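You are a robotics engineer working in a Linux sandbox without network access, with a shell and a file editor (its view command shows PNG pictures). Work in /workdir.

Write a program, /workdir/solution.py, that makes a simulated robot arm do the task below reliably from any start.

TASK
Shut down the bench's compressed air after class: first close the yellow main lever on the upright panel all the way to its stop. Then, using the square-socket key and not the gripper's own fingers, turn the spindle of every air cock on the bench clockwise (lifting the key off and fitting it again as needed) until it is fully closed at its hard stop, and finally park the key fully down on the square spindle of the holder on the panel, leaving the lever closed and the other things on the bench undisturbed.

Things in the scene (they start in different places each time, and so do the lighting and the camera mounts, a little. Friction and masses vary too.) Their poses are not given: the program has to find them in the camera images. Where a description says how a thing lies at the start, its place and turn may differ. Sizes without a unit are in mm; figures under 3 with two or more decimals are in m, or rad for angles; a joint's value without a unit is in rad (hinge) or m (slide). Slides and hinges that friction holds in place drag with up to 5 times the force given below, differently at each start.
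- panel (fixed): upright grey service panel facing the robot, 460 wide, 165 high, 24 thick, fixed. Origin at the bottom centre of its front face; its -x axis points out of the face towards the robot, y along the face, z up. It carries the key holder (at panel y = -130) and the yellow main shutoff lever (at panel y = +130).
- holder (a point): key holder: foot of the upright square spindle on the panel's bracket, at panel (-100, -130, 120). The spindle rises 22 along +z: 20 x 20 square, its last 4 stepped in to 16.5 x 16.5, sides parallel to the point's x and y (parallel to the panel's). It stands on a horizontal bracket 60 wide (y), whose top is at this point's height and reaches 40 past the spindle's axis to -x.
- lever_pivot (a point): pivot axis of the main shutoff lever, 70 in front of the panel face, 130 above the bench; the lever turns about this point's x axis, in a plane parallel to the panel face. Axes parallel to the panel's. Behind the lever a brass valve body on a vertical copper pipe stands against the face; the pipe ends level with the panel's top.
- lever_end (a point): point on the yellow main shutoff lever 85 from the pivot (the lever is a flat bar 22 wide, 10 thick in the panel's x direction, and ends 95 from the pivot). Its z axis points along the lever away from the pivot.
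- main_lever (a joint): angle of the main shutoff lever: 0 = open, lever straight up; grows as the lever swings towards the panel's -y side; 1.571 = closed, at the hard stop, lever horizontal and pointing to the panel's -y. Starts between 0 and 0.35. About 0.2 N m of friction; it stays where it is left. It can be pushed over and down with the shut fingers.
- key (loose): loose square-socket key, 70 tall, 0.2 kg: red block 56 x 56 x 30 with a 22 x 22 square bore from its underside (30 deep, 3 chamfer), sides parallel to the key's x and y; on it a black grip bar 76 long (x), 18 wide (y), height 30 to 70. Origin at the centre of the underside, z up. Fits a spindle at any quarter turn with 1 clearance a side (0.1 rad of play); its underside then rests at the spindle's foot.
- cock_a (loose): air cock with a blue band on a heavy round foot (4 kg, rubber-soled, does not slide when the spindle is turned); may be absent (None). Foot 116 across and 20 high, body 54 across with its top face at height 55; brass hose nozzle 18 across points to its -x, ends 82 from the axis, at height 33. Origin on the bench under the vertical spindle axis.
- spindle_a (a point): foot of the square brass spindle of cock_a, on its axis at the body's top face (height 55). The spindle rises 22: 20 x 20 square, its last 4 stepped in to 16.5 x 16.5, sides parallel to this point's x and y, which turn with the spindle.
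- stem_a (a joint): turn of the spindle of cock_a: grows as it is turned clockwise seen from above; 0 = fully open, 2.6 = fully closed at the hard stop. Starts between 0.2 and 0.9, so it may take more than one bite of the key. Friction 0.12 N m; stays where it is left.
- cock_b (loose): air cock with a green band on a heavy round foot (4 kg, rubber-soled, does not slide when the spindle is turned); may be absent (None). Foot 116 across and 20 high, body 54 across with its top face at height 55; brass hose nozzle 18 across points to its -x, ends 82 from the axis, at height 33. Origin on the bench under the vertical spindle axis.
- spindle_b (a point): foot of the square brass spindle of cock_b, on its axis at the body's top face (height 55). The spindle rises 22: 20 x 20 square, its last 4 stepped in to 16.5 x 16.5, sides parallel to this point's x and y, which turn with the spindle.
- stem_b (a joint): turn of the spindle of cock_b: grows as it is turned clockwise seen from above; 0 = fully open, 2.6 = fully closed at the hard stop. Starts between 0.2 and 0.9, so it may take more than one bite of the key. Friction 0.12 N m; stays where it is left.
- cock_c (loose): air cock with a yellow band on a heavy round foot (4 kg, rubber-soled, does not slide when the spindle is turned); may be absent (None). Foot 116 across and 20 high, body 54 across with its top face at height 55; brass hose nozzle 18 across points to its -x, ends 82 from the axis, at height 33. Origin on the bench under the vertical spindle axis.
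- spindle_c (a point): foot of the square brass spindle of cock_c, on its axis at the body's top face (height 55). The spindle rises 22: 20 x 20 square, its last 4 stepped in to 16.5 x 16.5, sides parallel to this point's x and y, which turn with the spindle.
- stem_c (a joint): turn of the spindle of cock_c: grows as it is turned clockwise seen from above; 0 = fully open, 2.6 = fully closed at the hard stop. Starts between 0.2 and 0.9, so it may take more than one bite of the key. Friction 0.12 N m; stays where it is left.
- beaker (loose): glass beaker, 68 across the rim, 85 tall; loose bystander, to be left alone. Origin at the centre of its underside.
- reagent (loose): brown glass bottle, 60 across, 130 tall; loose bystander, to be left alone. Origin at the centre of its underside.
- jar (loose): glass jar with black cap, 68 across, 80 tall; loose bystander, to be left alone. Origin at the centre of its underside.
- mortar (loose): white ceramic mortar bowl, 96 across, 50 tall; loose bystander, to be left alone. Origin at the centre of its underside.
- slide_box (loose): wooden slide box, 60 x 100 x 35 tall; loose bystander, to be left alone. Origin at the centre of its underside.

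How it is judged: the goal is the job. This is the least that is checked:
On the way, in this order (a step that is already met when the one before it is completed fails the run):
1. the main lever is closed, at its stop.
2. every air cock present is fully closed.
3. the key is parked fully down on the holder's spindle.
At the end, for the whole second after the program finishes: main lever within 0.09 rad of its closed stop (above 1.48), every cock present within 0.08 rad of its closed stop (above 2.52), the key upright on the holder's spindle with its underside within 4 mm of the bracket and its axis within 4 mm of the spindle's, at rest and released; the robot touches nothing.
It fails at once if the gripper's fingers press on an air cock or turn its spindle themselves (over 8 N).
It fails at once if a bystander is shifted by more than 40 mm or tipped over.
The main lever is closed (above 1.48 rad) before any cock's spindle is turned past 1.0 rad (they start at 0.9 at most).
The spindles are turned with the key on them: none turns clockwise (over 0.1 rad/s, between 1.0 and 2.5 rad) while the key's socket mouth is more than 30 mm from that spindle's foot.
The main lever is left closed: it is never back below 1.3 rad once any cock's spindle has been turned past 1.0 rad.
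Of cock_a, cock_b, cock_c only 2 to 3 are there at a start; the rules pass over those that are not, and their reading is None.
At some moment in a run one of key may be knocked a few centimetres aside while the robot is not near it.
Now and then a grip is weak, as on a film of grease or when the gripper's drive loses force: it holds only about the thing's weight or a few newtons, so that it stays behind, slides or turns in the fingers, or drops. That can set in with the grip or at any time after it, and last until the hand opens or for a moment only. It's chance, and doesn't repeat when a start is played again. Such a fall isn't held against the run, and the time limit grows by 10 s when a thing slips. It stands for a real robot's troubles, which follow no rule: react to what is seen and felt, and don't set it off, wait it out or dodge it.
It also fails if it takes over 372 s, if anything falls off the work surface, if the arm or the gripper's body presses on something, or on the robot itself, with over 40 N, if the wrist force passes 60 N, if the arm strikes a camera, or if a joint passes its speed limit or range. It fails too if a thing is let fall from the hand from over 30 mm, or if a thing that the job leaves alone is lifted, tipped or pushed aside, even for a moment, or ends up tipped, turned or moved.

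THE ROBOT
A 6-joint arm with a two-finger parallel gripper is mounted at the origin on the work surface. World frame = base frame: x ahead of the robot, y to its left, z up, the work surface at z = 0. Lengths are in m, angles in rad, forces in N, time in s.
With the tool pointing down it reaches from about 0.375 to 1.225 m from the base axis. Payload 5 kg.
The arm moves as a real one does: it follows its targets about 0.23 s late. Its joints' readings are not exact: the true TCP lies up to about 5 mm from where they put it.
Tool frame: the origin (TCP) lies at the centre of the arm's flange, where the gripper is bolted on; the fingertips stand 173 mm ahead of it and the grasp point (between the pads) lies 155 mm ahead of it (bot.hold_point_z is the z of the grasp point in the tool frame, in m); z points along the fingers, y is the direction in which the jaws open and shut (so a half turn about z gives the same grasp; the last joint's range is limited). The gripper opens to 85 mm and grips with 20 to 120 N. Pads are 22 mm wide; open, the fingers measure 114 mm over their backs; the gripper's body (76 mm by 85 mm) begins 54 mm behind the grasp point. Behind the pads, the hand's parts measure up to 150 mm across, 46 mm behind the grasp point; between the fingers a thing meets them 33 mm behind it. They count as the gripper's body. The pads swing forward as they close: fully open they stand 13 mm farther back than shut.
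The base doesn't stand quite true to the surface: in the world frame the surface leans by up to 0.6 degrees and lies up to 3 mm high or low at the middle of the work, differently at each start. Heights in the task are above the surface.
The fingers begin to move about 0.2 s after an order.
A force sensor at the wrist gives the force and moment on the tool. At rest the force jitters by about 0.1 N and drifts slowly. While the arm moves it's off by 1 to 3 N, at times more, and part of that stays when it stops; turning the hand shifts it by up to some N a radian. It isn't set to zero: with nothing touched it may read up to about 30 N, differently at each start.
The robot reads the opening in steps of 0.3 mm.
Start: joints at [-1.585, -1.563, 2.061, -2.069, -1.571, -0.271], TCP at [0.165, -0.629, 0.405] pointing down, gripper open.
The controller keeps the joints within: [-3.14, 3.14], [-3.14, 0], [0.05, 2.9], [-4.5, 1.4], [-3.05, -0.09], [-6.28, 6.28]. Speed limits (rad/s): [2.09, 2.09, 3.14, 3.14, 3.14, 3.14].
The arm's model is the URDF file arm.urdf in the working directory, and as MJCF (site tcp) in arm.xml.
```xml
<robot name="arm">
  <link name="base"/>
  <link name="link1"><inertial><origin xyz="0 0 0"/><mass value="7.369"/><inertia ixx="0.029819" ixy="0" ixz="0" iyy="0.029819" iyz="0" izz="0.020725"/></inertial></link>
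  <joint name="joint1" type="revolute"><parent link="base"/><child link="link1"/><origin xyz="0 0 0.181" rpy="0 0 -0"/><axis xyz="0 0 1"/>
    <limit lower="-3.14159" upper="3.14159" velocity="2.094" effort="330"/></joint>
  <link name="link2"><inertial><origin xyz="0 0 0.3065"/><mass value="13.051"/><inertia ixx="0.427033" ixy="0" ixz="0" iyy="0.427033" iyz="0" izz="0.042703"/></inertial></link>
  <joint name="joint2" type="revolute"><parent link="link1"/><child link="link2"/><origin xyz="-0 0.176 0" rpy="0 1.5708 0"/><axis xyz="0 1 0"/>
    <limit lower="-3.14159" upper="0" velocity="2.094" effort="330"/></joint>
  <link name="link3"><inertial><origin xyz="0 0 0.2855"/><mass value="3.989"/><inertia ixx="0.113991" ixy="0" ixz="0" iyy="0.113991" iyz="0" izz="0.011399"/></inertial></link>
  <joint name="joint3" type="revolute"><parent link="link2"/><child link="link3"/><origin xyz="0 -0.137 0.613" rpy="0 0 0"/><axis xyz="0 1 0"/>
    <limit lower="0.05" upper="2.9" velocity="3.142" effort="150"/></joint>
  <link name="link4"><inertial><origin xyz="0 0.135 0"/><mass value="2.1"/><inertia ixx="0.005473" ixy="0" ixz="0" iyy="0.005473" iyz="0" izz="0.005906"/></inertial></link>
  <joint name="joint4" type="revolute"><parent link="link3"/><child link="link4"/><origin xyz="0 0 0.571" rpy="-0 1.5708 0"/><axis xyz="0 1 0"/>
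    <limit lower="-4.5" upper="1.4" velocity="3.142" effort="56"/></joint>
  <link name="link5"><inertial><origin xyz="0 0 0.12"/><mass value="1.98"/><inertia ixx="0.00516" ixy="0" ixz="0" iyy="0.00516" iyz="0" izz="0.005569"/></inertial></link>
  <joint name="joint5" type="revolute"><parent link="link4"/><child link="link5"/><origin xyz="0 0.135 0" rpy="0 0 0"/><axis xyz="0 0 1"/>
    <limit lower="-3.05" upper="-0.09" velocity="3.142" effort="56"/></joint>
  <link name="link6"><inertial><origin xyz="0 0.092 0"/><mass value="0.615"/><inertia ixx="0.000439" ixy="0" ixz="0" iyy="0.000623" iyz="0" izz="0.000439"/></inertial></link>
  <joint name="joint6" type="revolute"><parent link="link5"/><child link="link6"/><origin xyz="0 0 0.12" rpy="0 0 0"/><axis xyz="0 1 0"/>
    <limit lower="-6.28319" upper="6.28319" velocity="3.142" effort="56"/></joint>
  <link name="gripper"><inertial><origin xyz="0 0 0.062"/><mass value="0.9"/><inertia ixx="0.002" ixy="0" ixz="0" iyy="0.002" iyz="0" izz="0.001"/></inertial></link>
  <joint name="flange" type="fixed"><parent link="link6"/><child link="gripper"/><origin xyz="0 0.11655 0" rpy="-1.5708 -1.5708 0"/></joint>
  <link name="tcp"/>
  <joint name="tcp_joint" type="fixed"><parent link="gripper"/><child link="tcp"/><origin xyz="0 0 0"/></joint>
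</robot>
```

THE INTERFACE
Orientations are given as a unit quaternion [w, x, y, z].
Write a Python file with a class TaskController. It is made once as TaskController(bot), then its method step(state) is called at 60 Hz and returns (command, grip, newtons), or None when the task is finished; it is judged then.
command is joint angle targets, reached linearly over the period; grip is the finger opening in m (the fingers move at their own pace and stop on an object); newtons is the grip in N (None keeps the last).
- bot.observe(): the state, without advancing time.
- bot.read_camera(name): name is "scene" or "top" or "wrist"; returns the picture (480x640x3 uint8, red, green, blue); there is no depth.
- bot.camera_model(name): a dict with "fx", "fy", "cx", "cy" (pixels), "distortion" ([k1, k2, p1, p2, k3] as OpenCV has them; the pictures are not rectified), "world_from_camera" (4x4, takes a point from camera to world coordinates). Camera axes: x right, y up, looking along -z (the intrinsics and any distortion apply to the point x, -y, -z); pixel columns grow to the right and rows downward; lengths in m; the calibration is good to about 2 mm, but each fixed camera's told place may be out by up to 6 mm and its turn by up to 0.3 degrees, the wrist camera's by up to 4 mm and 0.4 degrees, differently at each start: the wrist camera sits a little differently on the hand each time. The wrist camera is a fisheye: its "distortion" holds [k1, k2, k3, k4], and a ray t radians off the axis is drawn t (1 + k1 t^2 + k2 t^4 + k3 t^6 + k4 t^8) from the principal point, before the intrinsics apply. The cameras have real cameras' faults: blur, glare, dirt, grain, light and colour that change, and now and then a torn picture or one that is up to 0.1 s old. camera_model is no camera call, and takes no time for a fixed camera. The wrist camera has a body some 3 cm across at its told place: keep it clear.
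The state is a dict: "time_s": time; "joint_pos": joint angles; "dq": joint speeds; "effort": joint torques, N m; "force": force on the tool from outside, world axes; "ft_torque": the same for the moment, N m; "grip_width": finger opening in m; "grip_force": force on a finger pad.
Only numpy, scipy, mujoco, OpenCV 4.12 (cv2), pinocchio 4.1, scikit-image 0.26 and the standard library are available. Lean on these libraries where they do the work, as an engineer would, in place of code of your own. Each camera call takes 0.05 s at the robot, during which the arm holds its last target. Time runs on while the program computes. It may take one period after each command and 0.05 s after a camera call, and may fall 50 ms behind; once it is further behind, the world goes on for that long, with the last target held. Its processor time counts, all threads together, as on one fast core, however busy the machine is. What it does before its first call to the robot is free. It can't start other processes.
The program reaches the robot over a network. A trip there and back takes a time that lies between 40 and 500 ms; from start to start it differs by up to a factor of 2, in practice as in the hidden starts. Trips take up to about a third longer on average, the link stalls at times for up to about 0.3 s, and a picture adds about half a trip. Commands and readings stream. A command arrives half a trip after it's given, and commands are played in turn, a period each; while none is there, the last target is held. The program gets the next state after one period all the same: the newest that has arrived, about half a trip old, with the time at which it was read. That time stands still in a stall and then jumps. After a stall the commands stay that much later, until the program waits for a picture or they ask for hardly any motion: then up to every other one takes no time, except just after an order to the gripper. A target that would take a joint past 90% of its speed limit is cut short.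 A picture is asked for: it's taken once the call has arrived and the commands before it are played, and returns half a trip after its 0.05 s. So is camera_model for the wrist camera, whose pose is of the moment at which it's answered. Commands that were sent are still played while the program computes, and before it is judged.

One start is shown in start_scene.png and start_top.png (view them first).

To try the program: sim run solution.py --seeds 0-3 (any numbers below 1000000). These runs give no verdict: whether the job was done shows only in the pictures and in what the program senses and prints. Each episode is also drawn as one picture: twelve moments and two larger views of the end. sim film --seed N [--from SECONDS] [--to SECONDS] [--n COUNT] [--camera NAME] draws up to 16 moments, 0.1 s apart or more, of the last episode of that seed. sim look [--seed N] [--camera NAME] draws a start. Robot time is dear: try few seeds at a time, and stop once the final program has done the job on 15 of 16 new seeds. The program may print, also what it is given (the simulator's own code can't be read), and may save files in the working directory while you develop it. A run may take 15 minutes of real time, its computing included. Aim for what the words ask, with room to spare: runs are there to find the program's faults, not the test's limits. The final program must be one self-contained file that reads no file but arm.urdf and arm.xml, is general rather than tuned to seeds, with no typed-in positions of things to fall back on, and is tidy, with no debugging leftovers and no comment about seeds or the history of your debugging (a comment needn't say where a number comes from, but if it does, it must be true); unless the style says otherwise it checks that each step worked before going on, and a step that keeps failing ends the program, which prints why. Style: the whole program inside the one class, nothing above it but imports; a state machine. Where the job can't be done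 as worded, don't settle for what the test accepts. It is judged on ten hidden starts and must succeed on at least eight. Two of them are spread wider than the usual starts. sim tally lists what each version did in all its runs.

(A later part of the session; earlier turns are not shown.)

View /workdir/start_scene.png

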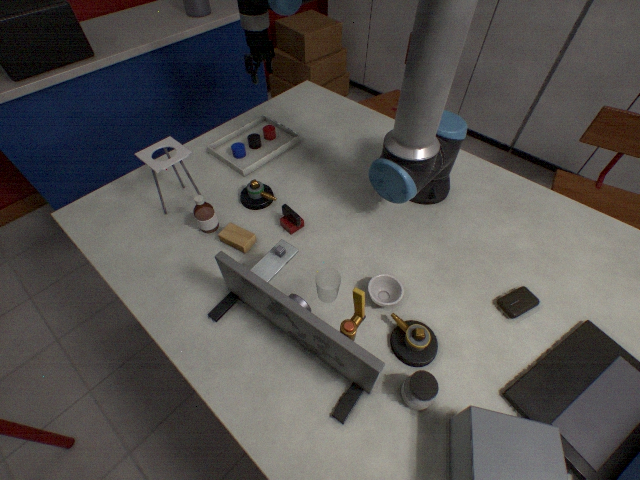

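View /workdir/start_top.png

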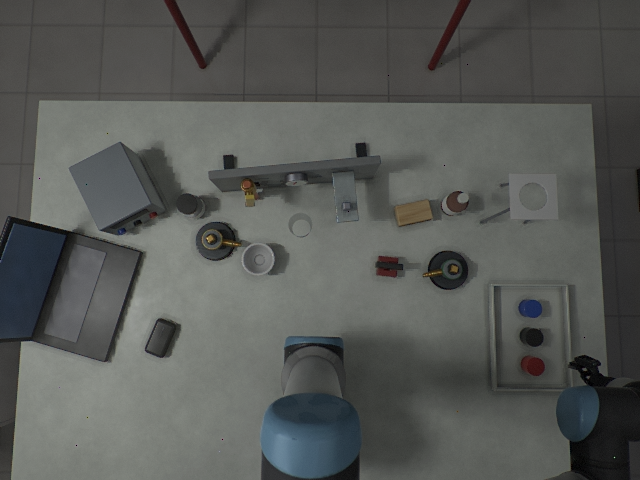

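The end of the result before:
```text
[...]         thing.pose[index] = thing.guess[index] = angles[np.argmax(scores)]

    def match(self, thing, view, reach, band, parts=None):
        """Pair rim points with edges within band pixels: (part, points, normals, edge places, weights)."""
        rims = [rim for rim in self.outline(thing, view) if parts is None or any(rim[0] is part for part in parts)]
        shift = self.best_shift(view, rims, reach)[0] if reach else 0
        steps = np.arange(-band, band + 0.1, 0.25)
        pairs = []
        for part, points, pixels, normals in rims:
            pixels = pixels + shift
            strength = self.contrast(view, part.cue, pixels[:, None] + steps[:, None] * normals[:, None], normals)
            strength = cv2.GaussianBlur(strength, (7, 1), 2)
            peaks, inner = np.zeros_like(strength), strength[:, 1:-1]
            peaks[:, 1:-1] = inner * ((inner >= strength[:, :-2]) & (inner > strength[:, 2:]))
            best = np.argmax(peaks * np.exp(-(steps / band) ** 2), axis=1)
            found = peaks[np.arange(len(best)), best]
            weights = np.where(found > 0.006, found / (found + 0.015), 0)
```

```bash
cd /workdir && sed -n 798,900p solution.py; echo ......; sed -n 1150,1190p solution.py; cat dev/ed.py dev/run.py dev/pl.py dev/off.py; ls data pics | head -80
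```

View /workdir/pics/part_0_126.png

```text
    def pose_matrix(self, pose):
        return self.frame(pose[:3], (0, 0, pose[3])) @ self.frame(rotvec=(pose[4], pose[5], 0))

    def pose_of(self, T, near_yaw):
        R = T[:3, :3]
        yaw = np.arctan2(R[1, 0] - R[0, 1], R[0, 0] + R[1, 1])
        yaw += 2 * np.pi * np.round((near_yaw - yaw) / (2 * np.pi))
        tilt = cv2.Rodrigues(self.frame(rotvec=(0, 0, -yaw))[:3, :3] @ R)[0].ravel()
        return np.r_[T[:3, 3], yaw, tilt[:2]]

    def prism(self, outline, z0, z1, cue, place=None, joint=None):
        """Convex solid on an anticlockwise outline; cue names the picture channel that shows its rim."""
        n = len(outline)
        i, j = np.arange(n), np.roll(np.arange(n), -1)
        place = np.eye(4) if place is None else place
        corners = self.apply(place, np.r_[np.c_[outline, np.full(n, z0)], np.c_[outline, np.full(n, z1)]])
        side = outline[j] - outline[i]
        side /= np.linalg.norm(side, axis=1, keepdims=True)
        normals = np.r_[np.c_[side[:, 1], -side[:, 0], np.zeros(n)], [[0, 0, -1], [0, 0, 1]]] @ place[:3, :3].T
        offsets = np.sum(normals * corners[np.r_[i, 0, n]], axis=1)
        starts, ends = corners[np.r_[i, i + n, j]], corners[np.r_[j, j + n, j + n]]
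        faces = np.c_[np.r_[i, i, i], np.r_[np.full(n, n), np.full(n, n + 1), j]]
        lengths = np.linalg.norm(ends - starts, axis=1)
        counts = np.clip(np.round(lengths / 0.003), 1, 60).astype(int)
        edge = np.repeat(np.arange(3 * n), counts)
        along = np.concatenate([(np.arange(c) + 1) / (c + 1) for c in counts])[:, None]
        return Record(normals=normals, offsets=offsets, faces=faces[edge], cue=cue, joint=joint, creases=False,
                      points=starts[edge] + along * (ends - starts)[edge],
                      tangents=((ends - starts) / lengths[:, None])[edge], middle=corners.mean(0))

    def box(self, x0, x1, y0, y1, z0, z1, cue=None, joint=None):
        return self.prism(np.array([[x0, y0], [x1, y0], [x1, y1], [x0, y1]]), z0, z1, cue, joint=joint)

    def cylinder(self, radius, z0, z1, cue=None, place=None, sides=48):
        angles = np.arange(sides) * 2 * np.pi / sides
        return self.prism(radius * np.c_[np.cos(angles), np.sin(angles)], z0, z1, cue, place)

    def square_spindle(self, x, y, z, cue, joint=None):
        """Seen from above, the stepped top stays inside the outline of the full square."""
        return self.box(x - 0.01, x + 0.01, y - 0.01, y + 0.01, z, z + 0.019, cue, joint)

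    def build_shapes(self):
        """Solids as the cameras see them, and boxes for clearance. A joint is (origin, axis)."""
        along_nozzle = self.frame((0, 0, 0.033), (0, -np.pi / 2, 0))
        self.cock_shape = [self.cylinder(0.058, 0.0, 0.012, 'dark'),            # foot, up to its rounded edge
                           self.cylinder(0.0296, 0.047, 0.0545, 'colour'),      # band
                           self.cylinder(0.027, 0.020, 0.055, sides=16),
                           self.cylinder(0.009, 0.028, 0.062, 'brass', along_nozzle, 12),
                           self.cylinder(0.0065, 0.062, 0.082, 'brass', along_nozzle, 12),
                           self.square_spindle(*self.COCK_SEAT, 'brass', (np.zeros(3), np.array([0, 0, -1.0])))]
        self.key_boxes = np.array([(-0.028, 0.028, -0.028, 0.028, 0.0, 0.030),
                                   (-0.038, 0.038, -0.009, 0.009, 0.030, 0.070)])
        self.key_corners = np.array([(x, y, z) for row in self.key_boxes
                                     for x in row[:2] for y in row[2:4] for z in row[4:]])
        self.cock_boxes = np.array([(-0.058, 0.058, -0.03, 0.03, 0.0, 0.02), (-0.03, 0.03, -0.058, 0.058, 0.0, 0.02),
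                                    (-0.046, 0.046, -0.046, 0.046, 0.0, 0.02), (-0.029, 0.029, -0.029, 0.029, 0.0, 0.055),
                                    (-0.082, 0.0, -0.009, 0.009, 0.024, 0.042), (-0.014, 0.014, -0.014, 0.014, 0.0, 0.077)])
        self.key_shape = [self.box(*self.key_boxes[0], 'red'), self.box(*self.key_boxes[1], 'any')]
        self.panel_boxes = np.array([(0.0, 0.024, -0.23, 0.23, 0.0, 0.165),             # plate
                                     (-0.14, 0.0, -0.16, -0.10, 0.112, 0.120),          # bracket
                                     (-0.11, -0.09, -0.14, -0.12, 0.120, 0.142),        # holder's spindle
                                     (-0.075, -0.065, 0.035, 0.145, 0.119, 0.141),      # closed lever
                                     (-0.078, -0.04, 0.116, 0.144, 0.116, 0.144),       # hub
                                     (-0.046, 0.0, 0.108, 0.152, 0.0, 0.165),           # valve and pipe
                                     (-0.025, 0.0, -0.035, 0.035, 0.07, 0.145)])        # gauge
        self.panel_shape = [self.box(*self.panel_boxes[0], 'any'), self.box(*self.panel_boxes[1], 'any'),
                            self.square_spindle(*self.HOLDER_SEAT, 'any'),
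                            self.box(-0.005, 0.005, -0.011, 0.011, 0.02, 0.095, 'brass',
                                     (self.LEVER_PIVOT, np.array([1.0, 0, 0])))]
        for part in (self.panel_shape[0], *self.key_shape):     # their upper edges show better than their lower rims
            part.creases = True

    def part_matrix(self, part, pose):
        T = self.pose_matrix(pose)
        return T if part.joint is None else T @ self.frame(part.joint[0], part.joint[1] * pose[6])

    @staticmethod
    def thing(shape, pose, spread):
        """A shape to be fitted: spread says how far each number of the pose may be from this guess."""
        pose = np.array(pose, float)
        return Record(shape=shape, pose=pose, guess=pose.copy(), spread=np.array(spread, float), views=[], others=[])

    # ------------------------------------------------------------------ pictures

    @staticmethod
    def project(lens, points):
        """Pixels of points given in the camera's frame."""
        x, y, z = points[..., 0], -points[..., 1], -points[..., 2]
        k = lens['distortion']
        if len(k) == 4:
            r = np.hypot(x, y) + 1e-12
            t = np.arctan2(r, z)
            t2 = t * t
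            scale = t * (1 + t2 * (k[0] + t2 * (k[1] + t2 * (k[2] + t2 * k[3])))) / r
            x, y = x * scale, y * scale
        else:
            x, y = x / z, y / z
            r2 = x * x + y * y
            radial = 1 + r2 * (k[0] + r2 * (k[1] + r2 * k[4]))
            x, y = (x * radial + 2 * k[2] * x * y + k[3] * (r2 + 2 * x * x),
                    y * radial + 2 * k[3] * x * y + k[2] * (r2 + 2 * y * y))
        return np.stack([lens['fx'] * x + lens['cx'], lens['fy'] * y + lens['cy']], -1)

......
            weights = np.where(found > 0.006, found / (found + 0.015), 0)
            pairs.append((part, points, normals, np.sum(pixels * normals, axis=1) + steps[best], weights))
        return pairs

    def misfit(self, pose, view, pairs):
        """Distances in pixels from the rim points to their edges."""
        to_camera = np.linalg.inv(self.camera_pose(view))
        points = np.concatenate([self.apply(to_camera @ self.part_matrix(p[0], pose), p[1]) for p in pairs])
        normals, places = (np.concatenate([p[i] for p in pairs]) for i in (2, 3))
        return np.sum(self.project(view.lens, points) * normals, axis=1) - places

    def fit(self, things, schedule, calibrate=False):
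        """Refine the things' poses, and the calibration if asked, in rounds of (reach, band) pixels."""
        spread = np.concatenate([thing.spread for thing in things] + [self.CALIBRATION_SPREAD * calibrate])
        prior = np.concatenate([thing.guess for thing in things] + [np.zeros(10)])
        values = np.concatenate([thing.pose for thing in things] + [self.calibration])
        free = spread > 0
        for reach, band in schedule:
            sets = [(thing, view, pairs) for thing in things for view in thing.views
                    if (pairs := self.match(thing, view, reach, band))]
            if not sets:
                break
            weights = np.concatenate([p[4] for _, _, pairs in sets for p in pairs])

            def residuals(x):
                values[free] = prior[free] + x * spread[free]
                for thing, pose in zip(things, values[:-10].reshape(-1, 7)):
                    thing.pose = pose.copy()
                self.calibration = values[-10:].copy()
                errors = np.concatenate([self.misfit(thing.pose, view, pairs) for thing, view, pairs in sets])
                return np.r_[0.6 * weights * np.sign(errors) * np.sqrt(np.log1p((3 * errors / band) ** 2)), x]

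            residuals(least_squares(residuals, (values - prior)[free] / spread[free], x_scale='jac', max_nfev=5).x)
        if calibrate:
            self.set_work_frame(self.hand_to_work)

    def support(self, thing, parts=None):
        """Share of the thing's visible rim that lies on edges in its views."""
        hits = [(np.abs(self.misfit(thing.pose, view, pairs)) < 1.5) & (np.concatenate([p[4] for p in pairs]) > 0.35)
                for view in thing.views if (pairs := self.match(thing, view, 0, 3, parts))]
        return np.sum(np.concatenate(hits)) / max(sum(map(len, hits)), 40) if hits else 0.0
class Ed:
    def __init__(s,f='solution.py'): s.f=f; s.s=open(f).read()
    def r(s,a,b,n=1):
        assert s.s.count(a)==n or (n==0 and a in s.s),(s.s.count(a),a); s.s=s.s.replace(a,b)
    def fn(s,name,new):
        import re
        m=re.search(r'(    @\w+\n)?    def '+name+r'\(.*?\n(?=\n    (def |@|# ---)|\Z)',s.s,re.S); assert m,name
        s.s=s.s[:m.start()]+(new.strip('\n')+'\n' if new else '')+s.s[m.end()+(0 if new else 1):]
    def w(s): open(s.f,'w').write(s.s)
import pickle, time, traceback, numpy as np
_ns={}; exec(compile(open('solution.py').read(),'solution.py','exec'),_ns); Base=_ns['TaskController']
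np.set_printoptions(precision=4,suppress=True,linewidth=200)
class TaskController(Base):
    def __init__(s,bot):
        s.name=f'data/run_{time.time_ns()//1000%10**10}.pkl'; s.f=open(s.name,'wb',buffering=0); print(s.name); s.pend=[]; super().__init__(bot)
    def put(s,*a): s.f.write(pickle.dumps(a))
    def make_view(s,p,l):
        v=Base.make_view(p,l); s.pend.append((s.state,s.now,p.astype('uint8'),v)); return v
    def enter(s,name):
        if getattr(s,'panel',None): s.put('geo',dict(told=s.told_mount,mount=s.calibration,panel=s.panel.pose,cocks=[c.pose for c in s.cocks],holder=getattr(s,'holder',None) and s.holder.pose,key=s.key and s.key.pose))
        super().enter(name)
    def step(s,st):
        try: r=super().step(st)
        except Exception: print(traceback.format_exc()); r=None
        for a,t,p,v in s.pend: s.put('pic',a,t,p,np.array(st['joint_pos']),st['grip_width'],s.grasp and s.grasp.key,v.lens)
        s.pend=[]
        s.put('log',s.state,np.r_[st['time_s'],s.pose,s.measured_pose(),s.load,st['grip_width'],st['grip_force']].tolist())
        if r is None: print('mount',s.calibration,'panel',s.panel and s.panel.pose)
        return r
import sys,pickle,numpy as np,cv2,glob
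from rd import rd
d=rd(sys.argv[1]); L=np.array([l[1] for l in d['log']]); t0,t1=float(sys.argv[2]),float(sys.argv[3]); n=int(sys.argv[4])
np.set_printoptions(precision=2,suppress=True,linewidth=220)
I=np.flatnonzero((L[:,0]>=t0)&(L[:,0]<=t1))[::n]; p0=L[I[0],1:4]*[1,1,0]
for i in I:
    r=L[i]; print(f"{r[0]:6.2f} {str(d['log'][i][0])[:6]:6} cmd",*[f'{x:7.2f}' for x in (r[1:4]-p0)*1e3],f'{r[4]:6.3f} meas',*[f'{x:7.2f}' for x in (r[7:10]-p0)*1e3],f'{r[10]:6.3f} F',*[f'{x:5.1f}' for x in r[13:16]],'T',*[f'{x:5.2f}' for x in r[16:19]],f'w {r[19]*1e3:.1f} {r[20]:.0f}')
import sys; sys.path[:0]=['.','dev']
import numpy as np, cv2, time, glob
from rd import rd
from solution import TaskController, Record
np.set_printoptions(precision=4,suppress=True,linewidth=200)
def load(f):
    d=rd(f); lens=[p for p in d['pic'] if len(p[6]['distortion'])==4][0][6]
    class B:
        def observe(s): return dict(joint_pos=np.array([-1.585,-1.5633,2.0612,-2.0688,-1.5708,-0.2711]),force=np.zeros(3),ft_torque=np.zeros(3),time_s=0)
        def camera_model(s,n): return lens
    V=TaskController(B()); V.views=[]
    for st,t,p,hand,w,held,l in d['pic']:
        v=V.make_view(p,l); v.state,v.t=st,t
        if len(l['distortion'])==4: v.joints,v.width,v.held,v.lens=hand,w,held,V.wrist_lens
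        V.views.append(v)
    V.geo=d['geo'][-1][0] if d['geo'] else None
    if V.geo: V.told_mount=V.geo['told']; V.calibration=V.geo['mount']
    return V
def draw(V,things,v,r=None,size=(640,480),S=3):
    im=cv2.resize((v.image*170).clip(0,255).astype('uint8')[...,::-1],None,fx=S,fy=S,interpolation=cv2.INTER_CUBIC); P=[]
    for t in things:
      for _,_,px,n in V.outline(t,v):
        for p in px: cv2.circle(im,tuple(((p+.5)*S-.5).round().astype(int)),1 if r else 2,(0,255,0),-1); P.append(p)
    if r: im=cv2.getRectSubPix(im,(int(2*r*S*size[0]/size[1]),2*r*S),tuple(map(float,np.median(P,0)*S)) if P else (960,720))
    im=cv2.resize(im,size,interpolation=cv2.INTER_AREA); cv2.putText(im,f'{v.state} {v.t:.1f}',(5,20),0,.6,(0,255,255),2); return im
def sheet(name,ims,n=3):
    ims=ims+[0*ims[0]]*(-len(ims)%n); cv2.imwrite(name,np.vstack([np.hstack(ims[i:i+n]) for i in range(0,len(ims),n)]))
if __name__=='__main__':
    V=load(sys.argv[1]); g=V.geo; T=[V.thing(V.panel_shape,g['panel'],[0]*7)]+[V.thing(V.cock_shape,c,[0]*7) for c in g['cocks']]
    if g['key'] is not None: T.append(V.thing(V.key_shape,g['key'],[0]*7))
    t0,t1=map(float,sys.argv[2:4])
    sheet('m1.png',[draw(V,T if v.lens is V.wrist_lens else [],v) for v in V.views if t0<=v.t<=t1][:12])
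data:
fix_1799215609910994974.pkl
fix_1799215610026311774.pkl
fix_1799215610574318103.pkl
fix_1799215610626860862.pkl
fix_1799215615188497726.pkl
fix_1799215615324166443.pkl
fix_1799215615970391303.pkl
fix_1799215616102138775.pkl
fix_1799215620618802361.pkl
fix_1799215620794729209.pkl
fix_1799215621963832396.pkl
fix_1799215622284250362.pkl
fix_1799215625309424352.pkl
fix_1799215625614685087.pkl
run_7036521978.pkl
run_7365235561.pkl
run_7365370961.pkl
run_7842960967.pkl
run_7843000400.pkl
run_7843134685.pkl
run_7843261446.pkl
run_8691045182.pkl
run_8691124251.pkl
run_8691198884.pkl
run_8691214726.pkl
run_9203536381.pkl
run_9203609309.pkl
run_9203643519.pkl
run_9203661048.pkl
stat.pkl
sv_1799215792823013483.pkl
sv_1799215793166976533.pkl

pics:
film_17_2.png
film_17_3.png
film_18_0.png
film_19_0.png
film_1_0.png
film_21_0.png
film_21_4.png
film_25_1.png
film_25_102.png
film_25_128.png
film_25_169.png
film_29_1.png
film_29_12.png
film_29_126.png
film_29_128.png
film_30_20.png
film_33_126.png
film_33_128.png
film_33_182.png
look_1.png
look_10.png
look_11.png
look_12.png
look_13.png
look_14.png
look_2.png
look_3.png
look_4.png
look_5.png
look_6.png
look_7.png
look_8.png
look_9.png
part_0_126.png
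```

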